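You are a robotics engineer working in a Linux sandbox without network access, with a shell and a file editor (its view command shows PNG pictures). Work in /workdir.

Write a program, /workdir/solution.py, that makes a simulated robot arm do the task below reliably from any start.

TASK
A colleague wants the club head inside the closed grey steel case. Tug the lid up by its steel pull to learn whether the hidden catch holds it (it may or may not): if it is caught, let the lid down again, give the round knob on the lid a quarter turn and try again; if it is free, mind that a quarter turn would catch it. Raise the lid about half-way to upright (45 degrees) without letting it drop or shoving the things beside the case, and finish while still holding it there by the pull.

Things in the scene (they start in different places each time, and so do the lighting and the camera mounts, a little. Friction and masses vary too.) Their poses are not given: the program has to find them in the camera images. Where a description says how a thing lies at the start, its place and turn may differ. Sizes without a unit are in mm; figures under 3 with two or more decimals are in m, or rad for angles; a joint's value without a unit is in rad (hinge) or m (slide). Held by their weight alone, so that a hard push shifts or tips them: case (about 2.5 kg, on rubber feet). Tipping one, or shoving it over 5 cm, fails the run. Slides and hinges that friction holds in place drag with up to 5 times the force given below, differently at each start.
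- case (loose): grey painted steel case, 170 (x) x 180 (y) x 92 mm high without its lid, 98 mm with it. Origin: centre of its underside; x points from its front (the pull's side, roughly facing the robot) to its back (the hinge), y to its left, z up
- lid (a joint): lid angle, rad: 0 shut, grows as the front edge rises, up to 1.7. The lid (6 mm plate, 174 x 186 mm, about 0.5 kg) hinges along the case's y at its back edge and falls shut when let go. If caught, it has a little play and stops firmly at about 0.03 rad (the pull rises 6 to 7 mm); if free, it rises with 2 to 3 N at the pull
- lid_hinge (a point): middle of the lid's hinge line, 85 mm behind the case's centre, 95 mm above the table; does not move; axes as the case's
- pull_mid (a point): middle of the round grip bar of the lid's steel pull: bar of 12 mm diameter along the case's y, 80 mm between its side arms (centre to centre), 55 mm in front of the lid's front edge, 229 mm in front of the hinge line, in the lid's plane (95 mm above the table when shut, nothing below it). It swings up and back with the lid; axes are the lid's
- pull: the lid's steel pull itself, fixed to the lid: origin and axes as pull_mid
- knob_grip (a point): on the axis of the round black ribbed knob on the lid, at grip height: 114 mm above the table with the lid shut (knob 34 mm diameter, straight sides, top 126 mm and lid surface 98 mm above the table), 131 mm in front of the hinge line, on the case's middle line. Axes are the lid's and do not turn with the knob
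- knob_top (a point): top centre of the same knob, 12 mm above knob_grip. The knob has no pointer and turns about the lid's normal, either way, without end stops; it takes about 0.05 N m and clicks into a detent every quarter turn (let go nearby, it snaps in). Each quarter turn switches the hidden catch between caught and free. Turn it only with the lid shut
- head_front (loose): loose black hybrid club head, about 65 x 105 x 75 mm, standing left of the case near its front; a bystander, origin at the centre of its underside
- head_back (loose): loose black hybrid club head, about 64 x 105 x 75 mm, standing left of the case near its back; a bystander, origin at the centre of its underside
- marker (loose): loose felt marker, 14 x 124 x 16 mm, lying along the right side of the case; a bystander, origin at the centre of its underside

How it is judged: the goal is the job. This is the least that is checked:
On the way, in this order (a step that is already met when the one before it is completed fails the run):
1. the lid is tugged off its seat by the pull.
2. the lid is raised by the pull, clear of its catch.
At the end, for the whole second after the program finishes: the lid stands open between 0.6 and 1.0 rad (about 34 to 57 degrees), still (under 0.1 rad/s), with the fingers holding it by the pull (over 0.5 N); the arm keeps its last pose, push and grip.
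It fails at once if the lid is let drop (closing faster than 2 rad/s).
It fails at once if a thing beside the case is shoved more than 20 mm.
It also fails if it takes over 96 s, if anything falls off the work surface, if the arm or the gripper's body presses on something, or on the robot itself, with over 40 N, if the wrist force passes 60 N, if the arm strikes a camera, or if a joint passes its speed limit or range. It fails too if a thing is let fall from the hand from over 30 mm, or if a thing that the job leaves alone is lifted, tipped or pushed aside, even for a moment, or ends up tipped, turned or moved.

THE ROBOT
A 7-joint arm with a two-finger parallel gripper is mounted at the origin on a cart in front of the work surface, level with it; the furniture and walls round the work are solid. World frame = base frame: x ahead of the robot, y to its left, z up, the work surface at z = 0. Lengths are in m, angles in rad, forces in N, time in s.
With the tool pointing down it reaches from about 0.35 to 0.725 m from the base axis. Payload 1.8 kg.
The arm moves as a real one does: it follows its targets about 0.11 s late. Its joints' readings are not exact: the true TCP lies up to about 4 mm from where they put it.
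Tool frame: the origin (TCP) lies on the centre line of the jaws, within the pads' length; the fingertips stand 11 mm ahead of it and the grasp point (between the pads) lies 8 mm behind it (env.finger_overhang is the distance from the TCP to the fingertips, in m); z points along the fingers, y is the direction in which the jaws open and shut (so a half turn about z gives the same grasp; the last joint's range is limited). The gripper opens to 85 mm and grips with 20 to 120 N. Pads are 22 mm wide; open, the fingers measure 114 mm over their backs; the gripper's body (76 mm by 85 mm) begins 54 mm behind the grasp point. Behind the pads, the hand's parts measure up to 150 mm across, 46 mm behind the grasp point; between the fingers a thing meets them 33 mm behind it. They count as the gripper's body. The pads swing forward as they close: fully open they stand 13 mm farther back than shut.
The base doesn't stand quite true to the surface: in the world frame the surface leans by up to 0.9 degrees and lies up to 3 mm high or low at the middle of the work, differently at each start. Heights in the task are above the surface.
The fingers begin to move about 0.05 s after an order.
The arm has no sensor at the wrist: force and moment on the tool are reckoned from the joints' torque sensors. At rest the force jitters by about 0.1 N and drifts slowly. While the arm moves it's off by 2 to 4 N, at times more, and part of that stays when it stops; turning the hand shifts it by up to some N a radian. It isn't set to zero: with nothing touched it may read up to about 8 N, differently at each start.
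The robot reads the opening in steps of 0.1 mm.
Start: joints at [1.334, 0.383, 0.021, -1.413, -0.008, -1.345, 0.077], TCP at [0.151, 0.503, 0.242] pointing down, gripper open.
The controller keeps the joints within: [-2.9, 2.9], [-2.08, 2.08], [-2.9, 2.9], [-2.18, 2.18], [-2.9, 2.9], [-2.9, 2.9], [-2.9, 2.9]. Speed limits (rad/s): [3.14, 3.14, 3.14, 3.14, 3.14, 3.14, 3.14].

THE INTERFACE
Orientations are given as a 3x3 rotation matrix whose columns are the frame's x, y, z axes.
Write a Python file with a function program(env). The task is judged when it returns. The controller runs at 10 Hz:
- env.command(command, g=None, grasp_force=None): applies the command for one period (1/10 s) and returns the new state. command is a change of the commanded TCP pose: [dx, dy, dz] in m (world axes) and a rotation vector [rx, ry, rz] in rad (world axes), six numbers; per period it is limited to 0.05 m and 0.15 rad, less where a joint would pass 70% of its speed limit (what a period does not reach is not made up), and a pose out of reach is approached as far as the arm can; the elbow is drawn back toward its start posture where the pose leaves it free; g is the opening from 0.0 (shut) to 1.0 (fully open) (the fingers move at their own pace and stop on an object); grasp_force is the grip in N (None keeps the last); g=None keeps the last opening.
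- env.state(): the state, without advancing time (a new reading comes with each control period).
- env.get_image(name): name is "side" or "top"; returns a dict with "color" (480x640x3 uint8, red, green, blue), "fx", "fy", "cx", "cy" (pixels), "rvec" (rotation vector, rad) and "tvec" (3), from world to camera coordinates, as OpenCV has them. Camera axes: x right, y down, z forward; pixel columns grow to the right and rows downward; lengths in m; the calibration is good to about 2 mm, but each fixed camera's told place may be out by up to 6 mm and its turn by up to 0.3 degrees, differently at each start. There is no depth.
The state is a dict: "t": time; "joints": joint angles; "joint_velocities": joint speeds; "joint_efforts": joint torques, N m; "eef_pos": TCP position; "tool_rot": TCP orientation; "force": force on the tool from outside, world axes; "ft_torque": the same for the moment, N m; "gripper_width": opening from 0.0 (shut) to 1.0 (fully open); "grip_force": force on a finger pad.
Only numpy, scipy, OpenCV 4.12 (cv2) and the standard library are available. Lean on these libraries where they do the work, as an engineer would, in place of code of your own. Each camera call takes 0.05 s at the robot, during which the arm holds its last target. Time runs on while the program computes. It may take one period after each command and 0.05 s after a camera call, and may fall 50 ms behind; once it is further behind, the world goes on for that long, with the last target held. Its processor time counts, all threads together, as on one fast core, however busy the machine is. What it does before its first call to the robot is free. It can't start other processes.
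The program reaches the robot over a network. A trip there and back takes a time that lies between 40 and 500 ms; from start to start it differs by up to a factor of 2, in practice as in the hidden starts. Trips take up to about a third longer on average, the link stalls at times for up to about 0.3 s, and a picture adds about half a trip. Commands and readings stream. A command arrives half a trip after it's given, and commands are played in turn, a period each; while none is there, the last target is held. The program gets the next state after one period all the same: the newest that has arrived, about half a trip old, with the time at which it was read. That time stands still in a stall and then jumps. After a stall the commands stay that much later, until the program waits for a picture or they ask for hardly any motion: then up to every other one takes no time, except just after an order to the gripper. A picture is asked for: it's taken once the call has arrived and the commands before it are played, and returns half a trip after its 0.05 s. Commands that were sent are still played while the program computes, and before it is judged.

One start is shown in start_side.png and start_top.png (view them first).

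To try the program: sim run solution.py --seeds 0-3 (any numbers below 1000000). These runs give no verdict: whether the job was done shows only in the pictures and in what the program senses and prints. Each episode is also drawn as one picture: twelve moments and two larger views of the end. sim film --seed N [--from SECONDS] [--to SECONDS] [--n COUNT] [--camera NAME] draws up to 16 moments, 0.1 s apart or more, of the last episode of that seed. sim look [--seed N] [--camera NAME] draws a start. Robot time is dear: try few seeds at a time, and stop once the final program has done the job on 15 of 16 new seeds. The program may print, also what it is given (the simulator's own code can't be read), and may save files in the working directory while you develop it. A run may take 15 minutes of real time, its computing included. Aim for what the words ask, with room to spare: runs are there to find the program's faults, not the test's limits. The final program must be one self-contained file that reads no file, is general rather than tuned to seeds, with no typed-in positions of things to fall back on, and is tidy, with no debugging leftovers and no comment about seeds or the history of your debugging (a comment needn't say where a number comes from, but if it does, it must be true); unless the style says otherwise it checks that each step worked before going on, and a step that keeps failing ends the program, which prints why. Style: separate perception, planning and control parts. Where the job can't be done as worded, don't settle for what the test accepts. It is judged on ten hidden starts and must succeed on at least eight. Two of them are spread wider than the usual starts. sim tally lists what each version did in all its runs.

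View /workdir/start_side.png

View /workdir/start_top.png

```bash
cd /workdir; ls -la; sim --help; sim run --help; sim look --help; sim film --help; nproc; python3 -c "import cv2, scipy, numpy; print(cv2.__version__, scipy.__version__, numpy.__version__)"
```

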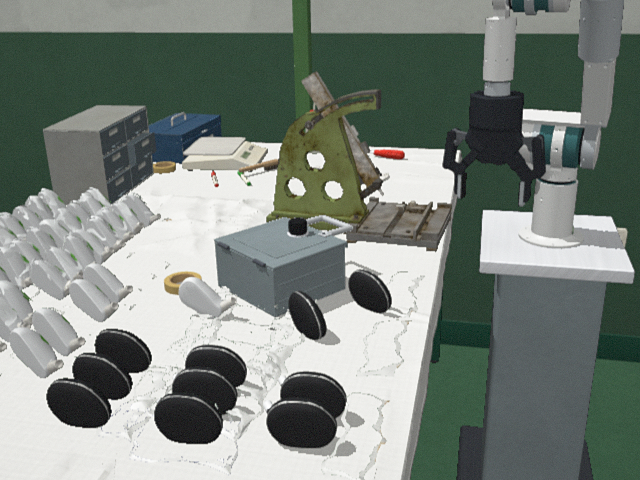

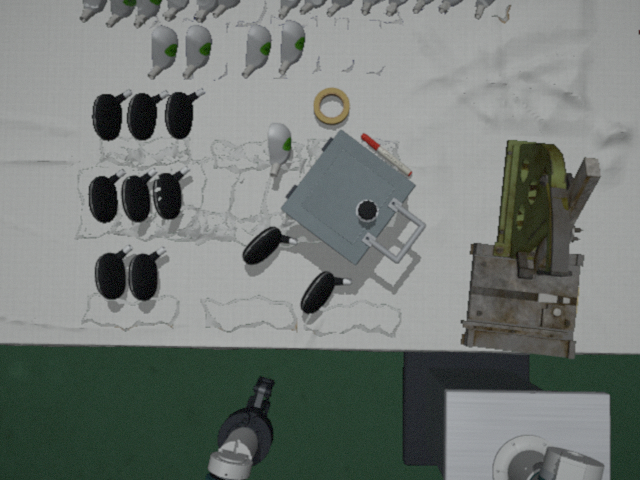

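```text
total 1008
drwxr-xr-x  3 agent agent   4096 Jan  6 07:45 .
drwxr-xr-x 23 root  root    4096 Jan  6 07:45 ..
drwxr-xr-x  2 agent agent   4096 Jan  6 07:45 pics
-rw-r--r--  1 agent agent 537085 Jan  1  1970 start_side.png
-rw-r--r--  1 agent agent 477495 Jan  1  1970 start_top.png
usage: sim [-h] {run,look,film,tally} ...

positional arguments:
  {run,look,film,tally}

options:
  -h, --help            show this help message and exit
usage: sim run [-h] [--seeds SEEDS] [--film] program

positional arguments:
  program

options:
  -h, --help     show this help message and exit
  --seeds SEEDS
  --film
usage: sim look [-h] [--seed SEED] [--camera CAMERA]

options:
  -h, --help       show this help message and exit
  --seed SEED
  --camera CAMERA
usage: sim film [-h] [--seed SEED] [--from START] [--to STOP] [--n N]
                [--camera CAMERA]

options:
  -h, --help       show this help message and exit
  --seed SEED
  --from START
  --to STOP
  --n N
  --camera CAMERA
4
4.12.0 1.16.1 2.3.5
```

```bash
cd /workdir; mkdir -p data; cat > grab.py <<'E'
import numpy as np, pickle, os, time
def program(env):
    s=env.state()
    d={n:env.get_image(n) for n in ("top","side")}
    d['s']=s
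    print(s, env.finger_overhang, [a for a in dir(env) if not a.startswith('_')])
    for n in ("top","side"): print({k:v for k,v in d[n].items() if k!='color'})
    print(env.state()['t'])
    pickle.dump(d,open('/workdir/data/g_%d.pkl'%(int(abs(d['top']['tvec'][0])*1e7)),'wb'))
E
sim run grab.py --seeds 0-7; ls data pics; sim look --seed 8; sim tally
```

```text
seed 0: ran (1.94 s)
  peaks (forces smoothed over 0.04 s; joint_speed as a share of its limit): {'wrist_N': 0.07, 'joint_speed': 0.0}
  printed:
    {'t': 0.0, 'joints': array([ 1.33698501,  0.38332399,  0.02587616, -1.41367903,  0.00367483,
           -1.34207083,  0.07321051]), 'joint_velocities': array([-9.46260868e-04, -7.22211954e-04, -5.75953972e-04,  9.63895911e-04,
           -2.47320370e-03,  1.90126332e-03, -3.22211381e-05]), 'joint_efforts': array([ 5.91722235e-01, -2.45484790e+01,  8.48724617e-03,  1.09892895e+01,
            1.86829770e-01, -8.82325032e-01, -8.64974244e-02]), 'eef_pos': array([0.14430028, 0.50552982, 0.24161503]), 'tool_rot': array([[ 0.27972498,  0.95999989, -0.0124158 ],
           [ 0.96007875, -0.2796789 ,  0.00533942],
           [ 0.0016534 , -0.01341371, -0.99990867]]), 'force': array([ 2.28965234,  2.34018714, -3.78837087]), 'ft_torque': array([ 0.2976381 , -0.55593612, -0.16453777]), 'grip_force': 0.0, 'gripper_width': 1.0004918032786885} 0.011 ['MotionError', 'command', 'finger_overhang', 'get_image', 'state']
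    {'fx': 711.8500438015718, 'fy': 711.8500438015718, 'cx': 330.9894585393407, 'cy': 235.21261942420074, 'rvec': array([ 2.19075995, -2.18532282,  0.05721992]), 'tvec': array([0.39665904, 0.46561681, 1.38752717])}
    {'fx': 722.8454701271859, 'fy': 722.8454701271859, 'cx': 318.6027084566608, 'cy': 246.94677186049856, 'rvec': array([ 0.28350037, -2.47746339,  1.66230249]), 'tvec': array([ 0.51659128, -0.00940751,  1.60504119])}
    0.5583
seed 1: ran (2.27 s)
  peaks (forces smoothed over 0.04 s; joint_speed as a share of its limit): {'wrist_N': 1.44, 'joint_speed': 0.05}
  printed:
    {'t': 0.0, 'joints': array([ 1.33688257,  0.38875953,  0.0259436 , -1.4172218 , -0.00434786,
           -1.34222284,  0.08086218]), 'joint_velocities': array([-0.02190361,  0.00296466,  0.00226381, -0.00331668,  0.06044431,
            0.00639751,  0.00096585]), 'joint_efforts': array([ -0.06983946, -17.26982402,  -0.17329985,   8.83169855,
            -0.41295662,   0.68967467,  -0.08558774]), 'eef_pos': array([0.14634697, 0.50388649, 0.23778708]), 'tool_rot': array([[ 0.28532437,  0.95840669, -0.00682743],
           [ 0.95840606, -0.2853611 , -0.00518243],
           [-0.00691515, -0.00506478, -0.99996326]]), 'force': array([-0.22077878, -3.70009459, -1.01652114]), 'ft_torque': array([-0.16670229,  0.0449841 , -0.14979755]), 'grip_force': 0.0, 'gripper_width': 1.0004918032786885} 0.011 ['MotionError', 'command', 'finger_overhang', 'get_image', 'state']
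    {'fx': 711.8500438015718, 'fy': 711.8500438015718, 'cx': 330.9894585393407, 'cy': 235.21261942420074, 'rvec': array([ 2.1923779 , -2.23477262,  0.03281648]), 'tvec': array([0.38811807, 0.42271989, 1.4021924 ])}
    {'fx': 722.8454701271859, 'fy': 722.8454701271859, 'cx': 318.6027084566608, 'cy': 246.94677186049856, 'rvec': array([ 0.2828582 , -2.50986441,  1.66294726]), 'tvec': array([ 0.50617521, -0.01562127,  1.62582665])}
    0.825
seed 2: ran (2.06 s)
  peaks (forces smoothed over 0.04 s; joint_speed as a share of its limit): {'wrist_N': 0.06, 'joint_speed': 0.0}
  printed:
    {'t': 0.0, 'joints': array([ 1.33652952e+00,  3.83334424e-01,  2.59427171e-02, -1.41368719e+00,
           -1.19799951e-03, -1.34232722e+00,  7.23487236e-02]), 'joint_velocities': array([ 7.22471073e-04,  1.73431017e-04,  7.62029914e-04,  1.83855621e-04,
            4.07117108e-03, -7.49181591e-06,  3.13899341e-04]), 'joint_efforts': array([ -0.22389889, -24.32247885,  -1.00809123,  11.93443675,
            -0.86201103,  -0.11225932,  -0.0318819 ]), 'eef_pos': array([0.14587841, 0.50514552, 0.24177757]), 'tool_rot': array([[ 0.27821609,  0.96048639, -0.00785457],
           [ 0.96051693, -0.2781915 ,  0.00408967],
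           [ 0.001743  , -0.00868226, -0.99996079]]), 'force': array([-0.18961321, -0.20208367, -3.6420513 ]), 'ft_torque': array([ 0.11181374,  0.25739009, -0.02198837]), 'grip_force': 0.0, 'gripper_width': 1.0004918032786885} 0.011 ['MotionError', 'command', 'finger_overhang', 'get_image', 'state']
    {'fx': 711.8500438015718, 'fy': 711.8500438015718, 'cx': 330.9894585393407, 'cy': 235.21261942420074, 'rvec': array([ 2.15151772, -2.21672433,  0.04951202]), 'tvec': array([0.39876561, 0.43670696, 1.40678574])}
    {'fx': 722.8454701271859, 'fy': 722.8454701271859, 'cx': 318.6027084566608, 'cy': 246.94677186049856, 'rvec': array([ 0.27425536, -2.48342257,  1.63590629]), 'tvec': array([ 0.54663458, -0.02315287,  1.60185747])}
    0.65
seed 3: ran (1.98 s)
  peaks (forces smoothed over 0.04 s; joint_speed as a share of its limit): {'wrist_N': 0.58, 'joint_speed': 0.02}
  printed:
    {'t': 0.0, 'joints': array([ 1.3316852 ,  0.38339954,  0.02567649, -1.41718081, -0.0027201 ,
           -1.34229368,  0.07553813]), 'joint_velocities': array([-0.00052406, -0.00108509,  0.00100204,  0.00257028,  0.03151098,
            0.00293435,  0.00026412]), 'joint_efforts': array([  1.00288056, -21.53942235,   0.02651843,   6.02356939,
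            -0.06402715,  -0.38315953,   0.04610537]), 'eef_pos': array([0.14858368, 0.50301599, 0.24055903]), 'tool_rot': array([[ 2.85798472e-01,  9.58263861e-01, -7.04315361e-03],
           [ 9.58288270e-01, -2.85803205e-01,  3.46493790e-04],
           [-1.68092340e-03, -6.84839888e-03, -9.99975137e-01]]), 'force': array([1.55123853, 0.96790124, 2.04757469]), 'ft_torque': array([ 0.13402247, -0.14139596, -0.04175346]), 'grip_force': 0.0, 'gripper_width': 1.0004918032786885} 0.011 ['MotionError', 'command', 'finger_overhang', 'get_image', 'state']
    {'fx': 711.8500438015718, 'fy': 711.8500438015718, 'cx': 330.9894585393407, 'cy': 235.21261942420074, 'rvec': array([ 2.17484605, -2.2025513 ,  0.05517369]), 'tvec': array([0.39024718, 0.43797477, 1.40253809])}
    {'fx': 722.8454701271859, 'fy': 722.8454701271859, 'cx': 318.6027084566608, 'cy': 246.94677186049856, 'rvec': array([ 0.34381901, -2.48306711,  1.65232399]), 'tvec': array([ 0.53687285, -0.00885407,  1.59759225])}
    0.5833
seed 4: ran (1.96 s)
  peaks (forces smoothed over 0.04 s; joint_speed as a share of its limit): {'wrist_N': 0.31, 'joint_speed': 0.01}
  printed:
    {'t': 0.0, 'joints': array([ 1.33717292e+00,  3.83403173e-01,  2.61104470e-02, -1.41728693e+00,
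           -8.16444932e-04, -1.34310346e+00,  7.64839721e-02]), 'joint_velocities': array([ 0.00440255, -0.00034354,  0.00331376,  0.00092574,  0.01002057,
            0.00091908, -0.00021604]), 'joint_efforts': array([ -2.56529024, -22.79958209,  -2.57745501,   8.56158824,
            -1.85203062,   0.60333265,  -0.32673794]), 'eef_pos': array([0.14502465, 0.50372766, 0.24043655]), 'tool_rot': array([[ 2.81460863e-01,  9.59528529e-01, -9.20784567e-03],
           [ 9.59568748e-01, -2.81474313e-01, -1.72206323e-04],
           [-2.75700891e-03, -8.78709160e-03, -9.99957592e-01]]), 'force': array([-4.96543064, -1.30145653, -0.99259828]), 'ft_torque': array([-0.13554718,  0.76708145, -0.28728804]), 'grip_force': 0.0, 'gripper_width': 1.0004918032786885} 0.011 ['MotionError', 'command', 'finger_overhang', 'get_image', 'state']
    {'fx': 711.8500438015718, 'fy': 711.8500438015718, 'cx': 330.9894585393407, 'cy': 235.21261942420074, 'rvec': array([ 2.16344086, -2.23518286,  0.06958333]), 'tvec': array([0.3905562 , 0.45698253, 1.38958728])}
    {'fx': 722.8454701271859, 'fy': 722.8454701271859, 'cx': 318.6027084566608, 'cy': 246.94677186049856, 'rvec': array([ 0.35648857, -2.48604184,  1.68448435]), 'tvec': array([0.53614594, 0.03326943, 1.61717234])}
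    0.5667
seed 5: ran (2.25 s)
  peaks (forces smoothed over 0.04 s; joint_speed as a share of its limit): {'wrist_N': 0.05, 'joint_speed': 0.0}
  printed:
    {'t': 0.0, 'joints': array([ 1.33632976,  0.38331959,  0.02571628, -1.41733091,  0.00379115,
           -1.34253284,  0.07279004]), 'joint_velocities': array([ 0.00027373, -0.00172187,  0.00035233, -0.00098391, -0.00494744,
           -0.0039375 , -0.00075048]), 'joint_efforts': array([ -0.61343053, -23.213285  ,  -0.90756378,   8.7113681 ,
            -0.11988517,   0.95219359,   0.55015334]), 'eef_pos': array([0.14433737, 0.50391875, 0.24031348]), 'tool_rot': array([[ 0.28007791,  0.95988481, -0.01332355],
           [ 0.95997416, -0.28008537,  0.00134068],
           [-0.00244483, -0.01316576, -0.99991034]]), 'force': array([-0.32164689, -2.4406512 , -0.78715403]), 'ft_torque': array([-0.68881206, -0.05612806,  0.46359535]), 'grip_force': 0.0, 'gripper_width': 1.0004918032786885} 0.011 ['MotionError', 'command', 'finger_overhang', 'get_image', 'state']
    {'fx': 711.8500438015718, 'fy': 711.8500438015718, 'cx': 330.9894585393407, 'cy': 235.21261942420074, 'rvec': array([ 2.1603328 , -2.20447613,  0.062912  ]), 'tvec': array([0.39093349, 0.44591195, 1.40301425])}
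    {'fx': 722.8454701271859, 'fy': 722.8454701271859, 'cx': 318.6027084566608, 'cy': 246.94677186049856, 'rvec': array([ 0.25722505, -2.50502727,  1.63486059]), 'tvec': array([ 0.5206873 , -0.04099796,  1.60230279])}
    0.8083
seed 6: ran (1.9 s)
  peaks (forces smoothed over 0.04 s; joint_speed as a share of its limit): {'wrist_N': 0.6, 'joint_speed': 0.03}
  printed:
    {'t': 0.0, 'joints': array([ 1.33441327e+00,  3.88973980e-01,  2.58297376e-02, -1.41733707e+00,
           -1.22337074e-03, -1.34281511e+00,  8.01588718e-02]), 'joint_velocities': array([-1.35309854e-02, -4.24090065e-03, -1.58389618e-03,  4.80008301e-05,
            1.87656579e-02,  1.66601070e-02, -3.70269923e-05]), 'joint_efforts': array([ -1.48287883, -17.36297397,  -2.13628119,   5.99120961,
            -0.61602046,  -1.07560012,   0.34648291]), 'eef_pos': array([0.14670214, 0.50345397, 0.23752452]), 'tool_rot': array([[ 0.28778626,  0.95764273, -0.00997314],
           [ 0.95766061, -0.28784823, -0.00543525],
           [-0.00807578, -0.00798669, -0.9999355 ]]), 'force': array([-0.37077607,  3.76816992,  0.24911182]), 'ft_torque': array([0.52265524, 0.03080968, 0.32738781]), 'grip_force': 0.0, 'gripper_width': 1.0004918032786885} 0.011 ['MotionError', 'command', 'finger_overhang', 'get_image', 'state']
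    {'fx': 711.8500438015718, 'fy': 711.8500438015718, 'cx': 330.9894585393407, 'cy': 235.21261942420074, 'rvec': array([ 2.22188404, -2.1698193 ,  0.0409675 ]), 'tvec': array([0.36464948, 0.45222853, 1.41802108])}
    {'fx': 722.8454701271859, 'fy': 722.8454701271859, 'cx': 318.6027084566608, 'cy': 246.94677186049856, 'rvec': array([ 0.32130391, -2.50650003,  1.64086018]), 'tvec': array([ 0.52747301, -0.01668632,  1.60841979])}
    0.5167
seed 7: ran (2.08 s)
  peaks (forces smoothed over 0.04 s; joint_speed as a share of its limit): {'wrist_N': 0.19, 'joint_speed': 0.01}
  printed:
    {'t': 0.0, 'joints': array([ 1.33181962,  0.38337943,  0.02582939, -1.41731882, -0.0016166 ,
           -1.34237366,  0.07359818]), 'joint_velocities': array([-0.0026334 ,  0.00084588,  0.00019575,  0.00027981, -0.00379933,
            0.00185081, -0.00024362]), 'joint_efforts': array([  0.81665938, -22.53506217,   0.0764661 ,   8.12576182,
            -0.12618844,   0.50271044,   0.08863676]), 'eef_pos': array([0.14811599, 0.50304838, 0.24047519]), 'tool_rot': array([[ 2.83911112e-01,  9.58815620e-01, -8.19069345e-03],
           [ 9.58848625e-01, -2.83917524e-01,  3.93443176e-04],
           [-1.94824194e-03, -7.96533804e-03, -9.99966378e-01]]), 'force': array([ 0.92089032, -2.52384095,  0.03437558]), 'ft_torque': array([-0.29155668, -0.10177504,  0.02488807]), 'grip_force': 0.0, 'gripper_width': 1.0004918032786885} 0.011 ['MotionError', 'command', 'finger_overhang', 'get_image', 'state']
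    {'fx': 711.8500438015718, 'fy': 711.8500438015718, 'cx': 330.9894585393407, 'cy': 235.21261942420074, 'rvec': array([ 2.18697911, -2.22136444,  0.06946427]), 'tvec': array([0.3665109 , 0.43410448, 1.39186152])}
    {'fx': 722.8454701271859, 'fy': 722.8454701271859, 'cx': 318.6027084566608, 'cy': 246.94677186049856, 'rvec': array([ 0.33244497, -2.47745338,  1.66931282]), 'tvec': array([0.52563769, 0.01123799, 1.57920358])}
    0.675
8 run
data:
g_3646494.pkl
g_3665108.pkl
g_3881180.pkl
g_3902471.pkl
g_3905562.pkl
g_3909334.pkl
g_3966590.pkl
g_3987656.pkl

pics:
picture: /workdir/pics/look_1.png
version 1, grab.py: 8 runs, on seeds 0-7; peak wrist force 1 N, highest fall 0 mm, largest shift of a thing to be left alone 0 mm
The program as it stands hasn't run.
```

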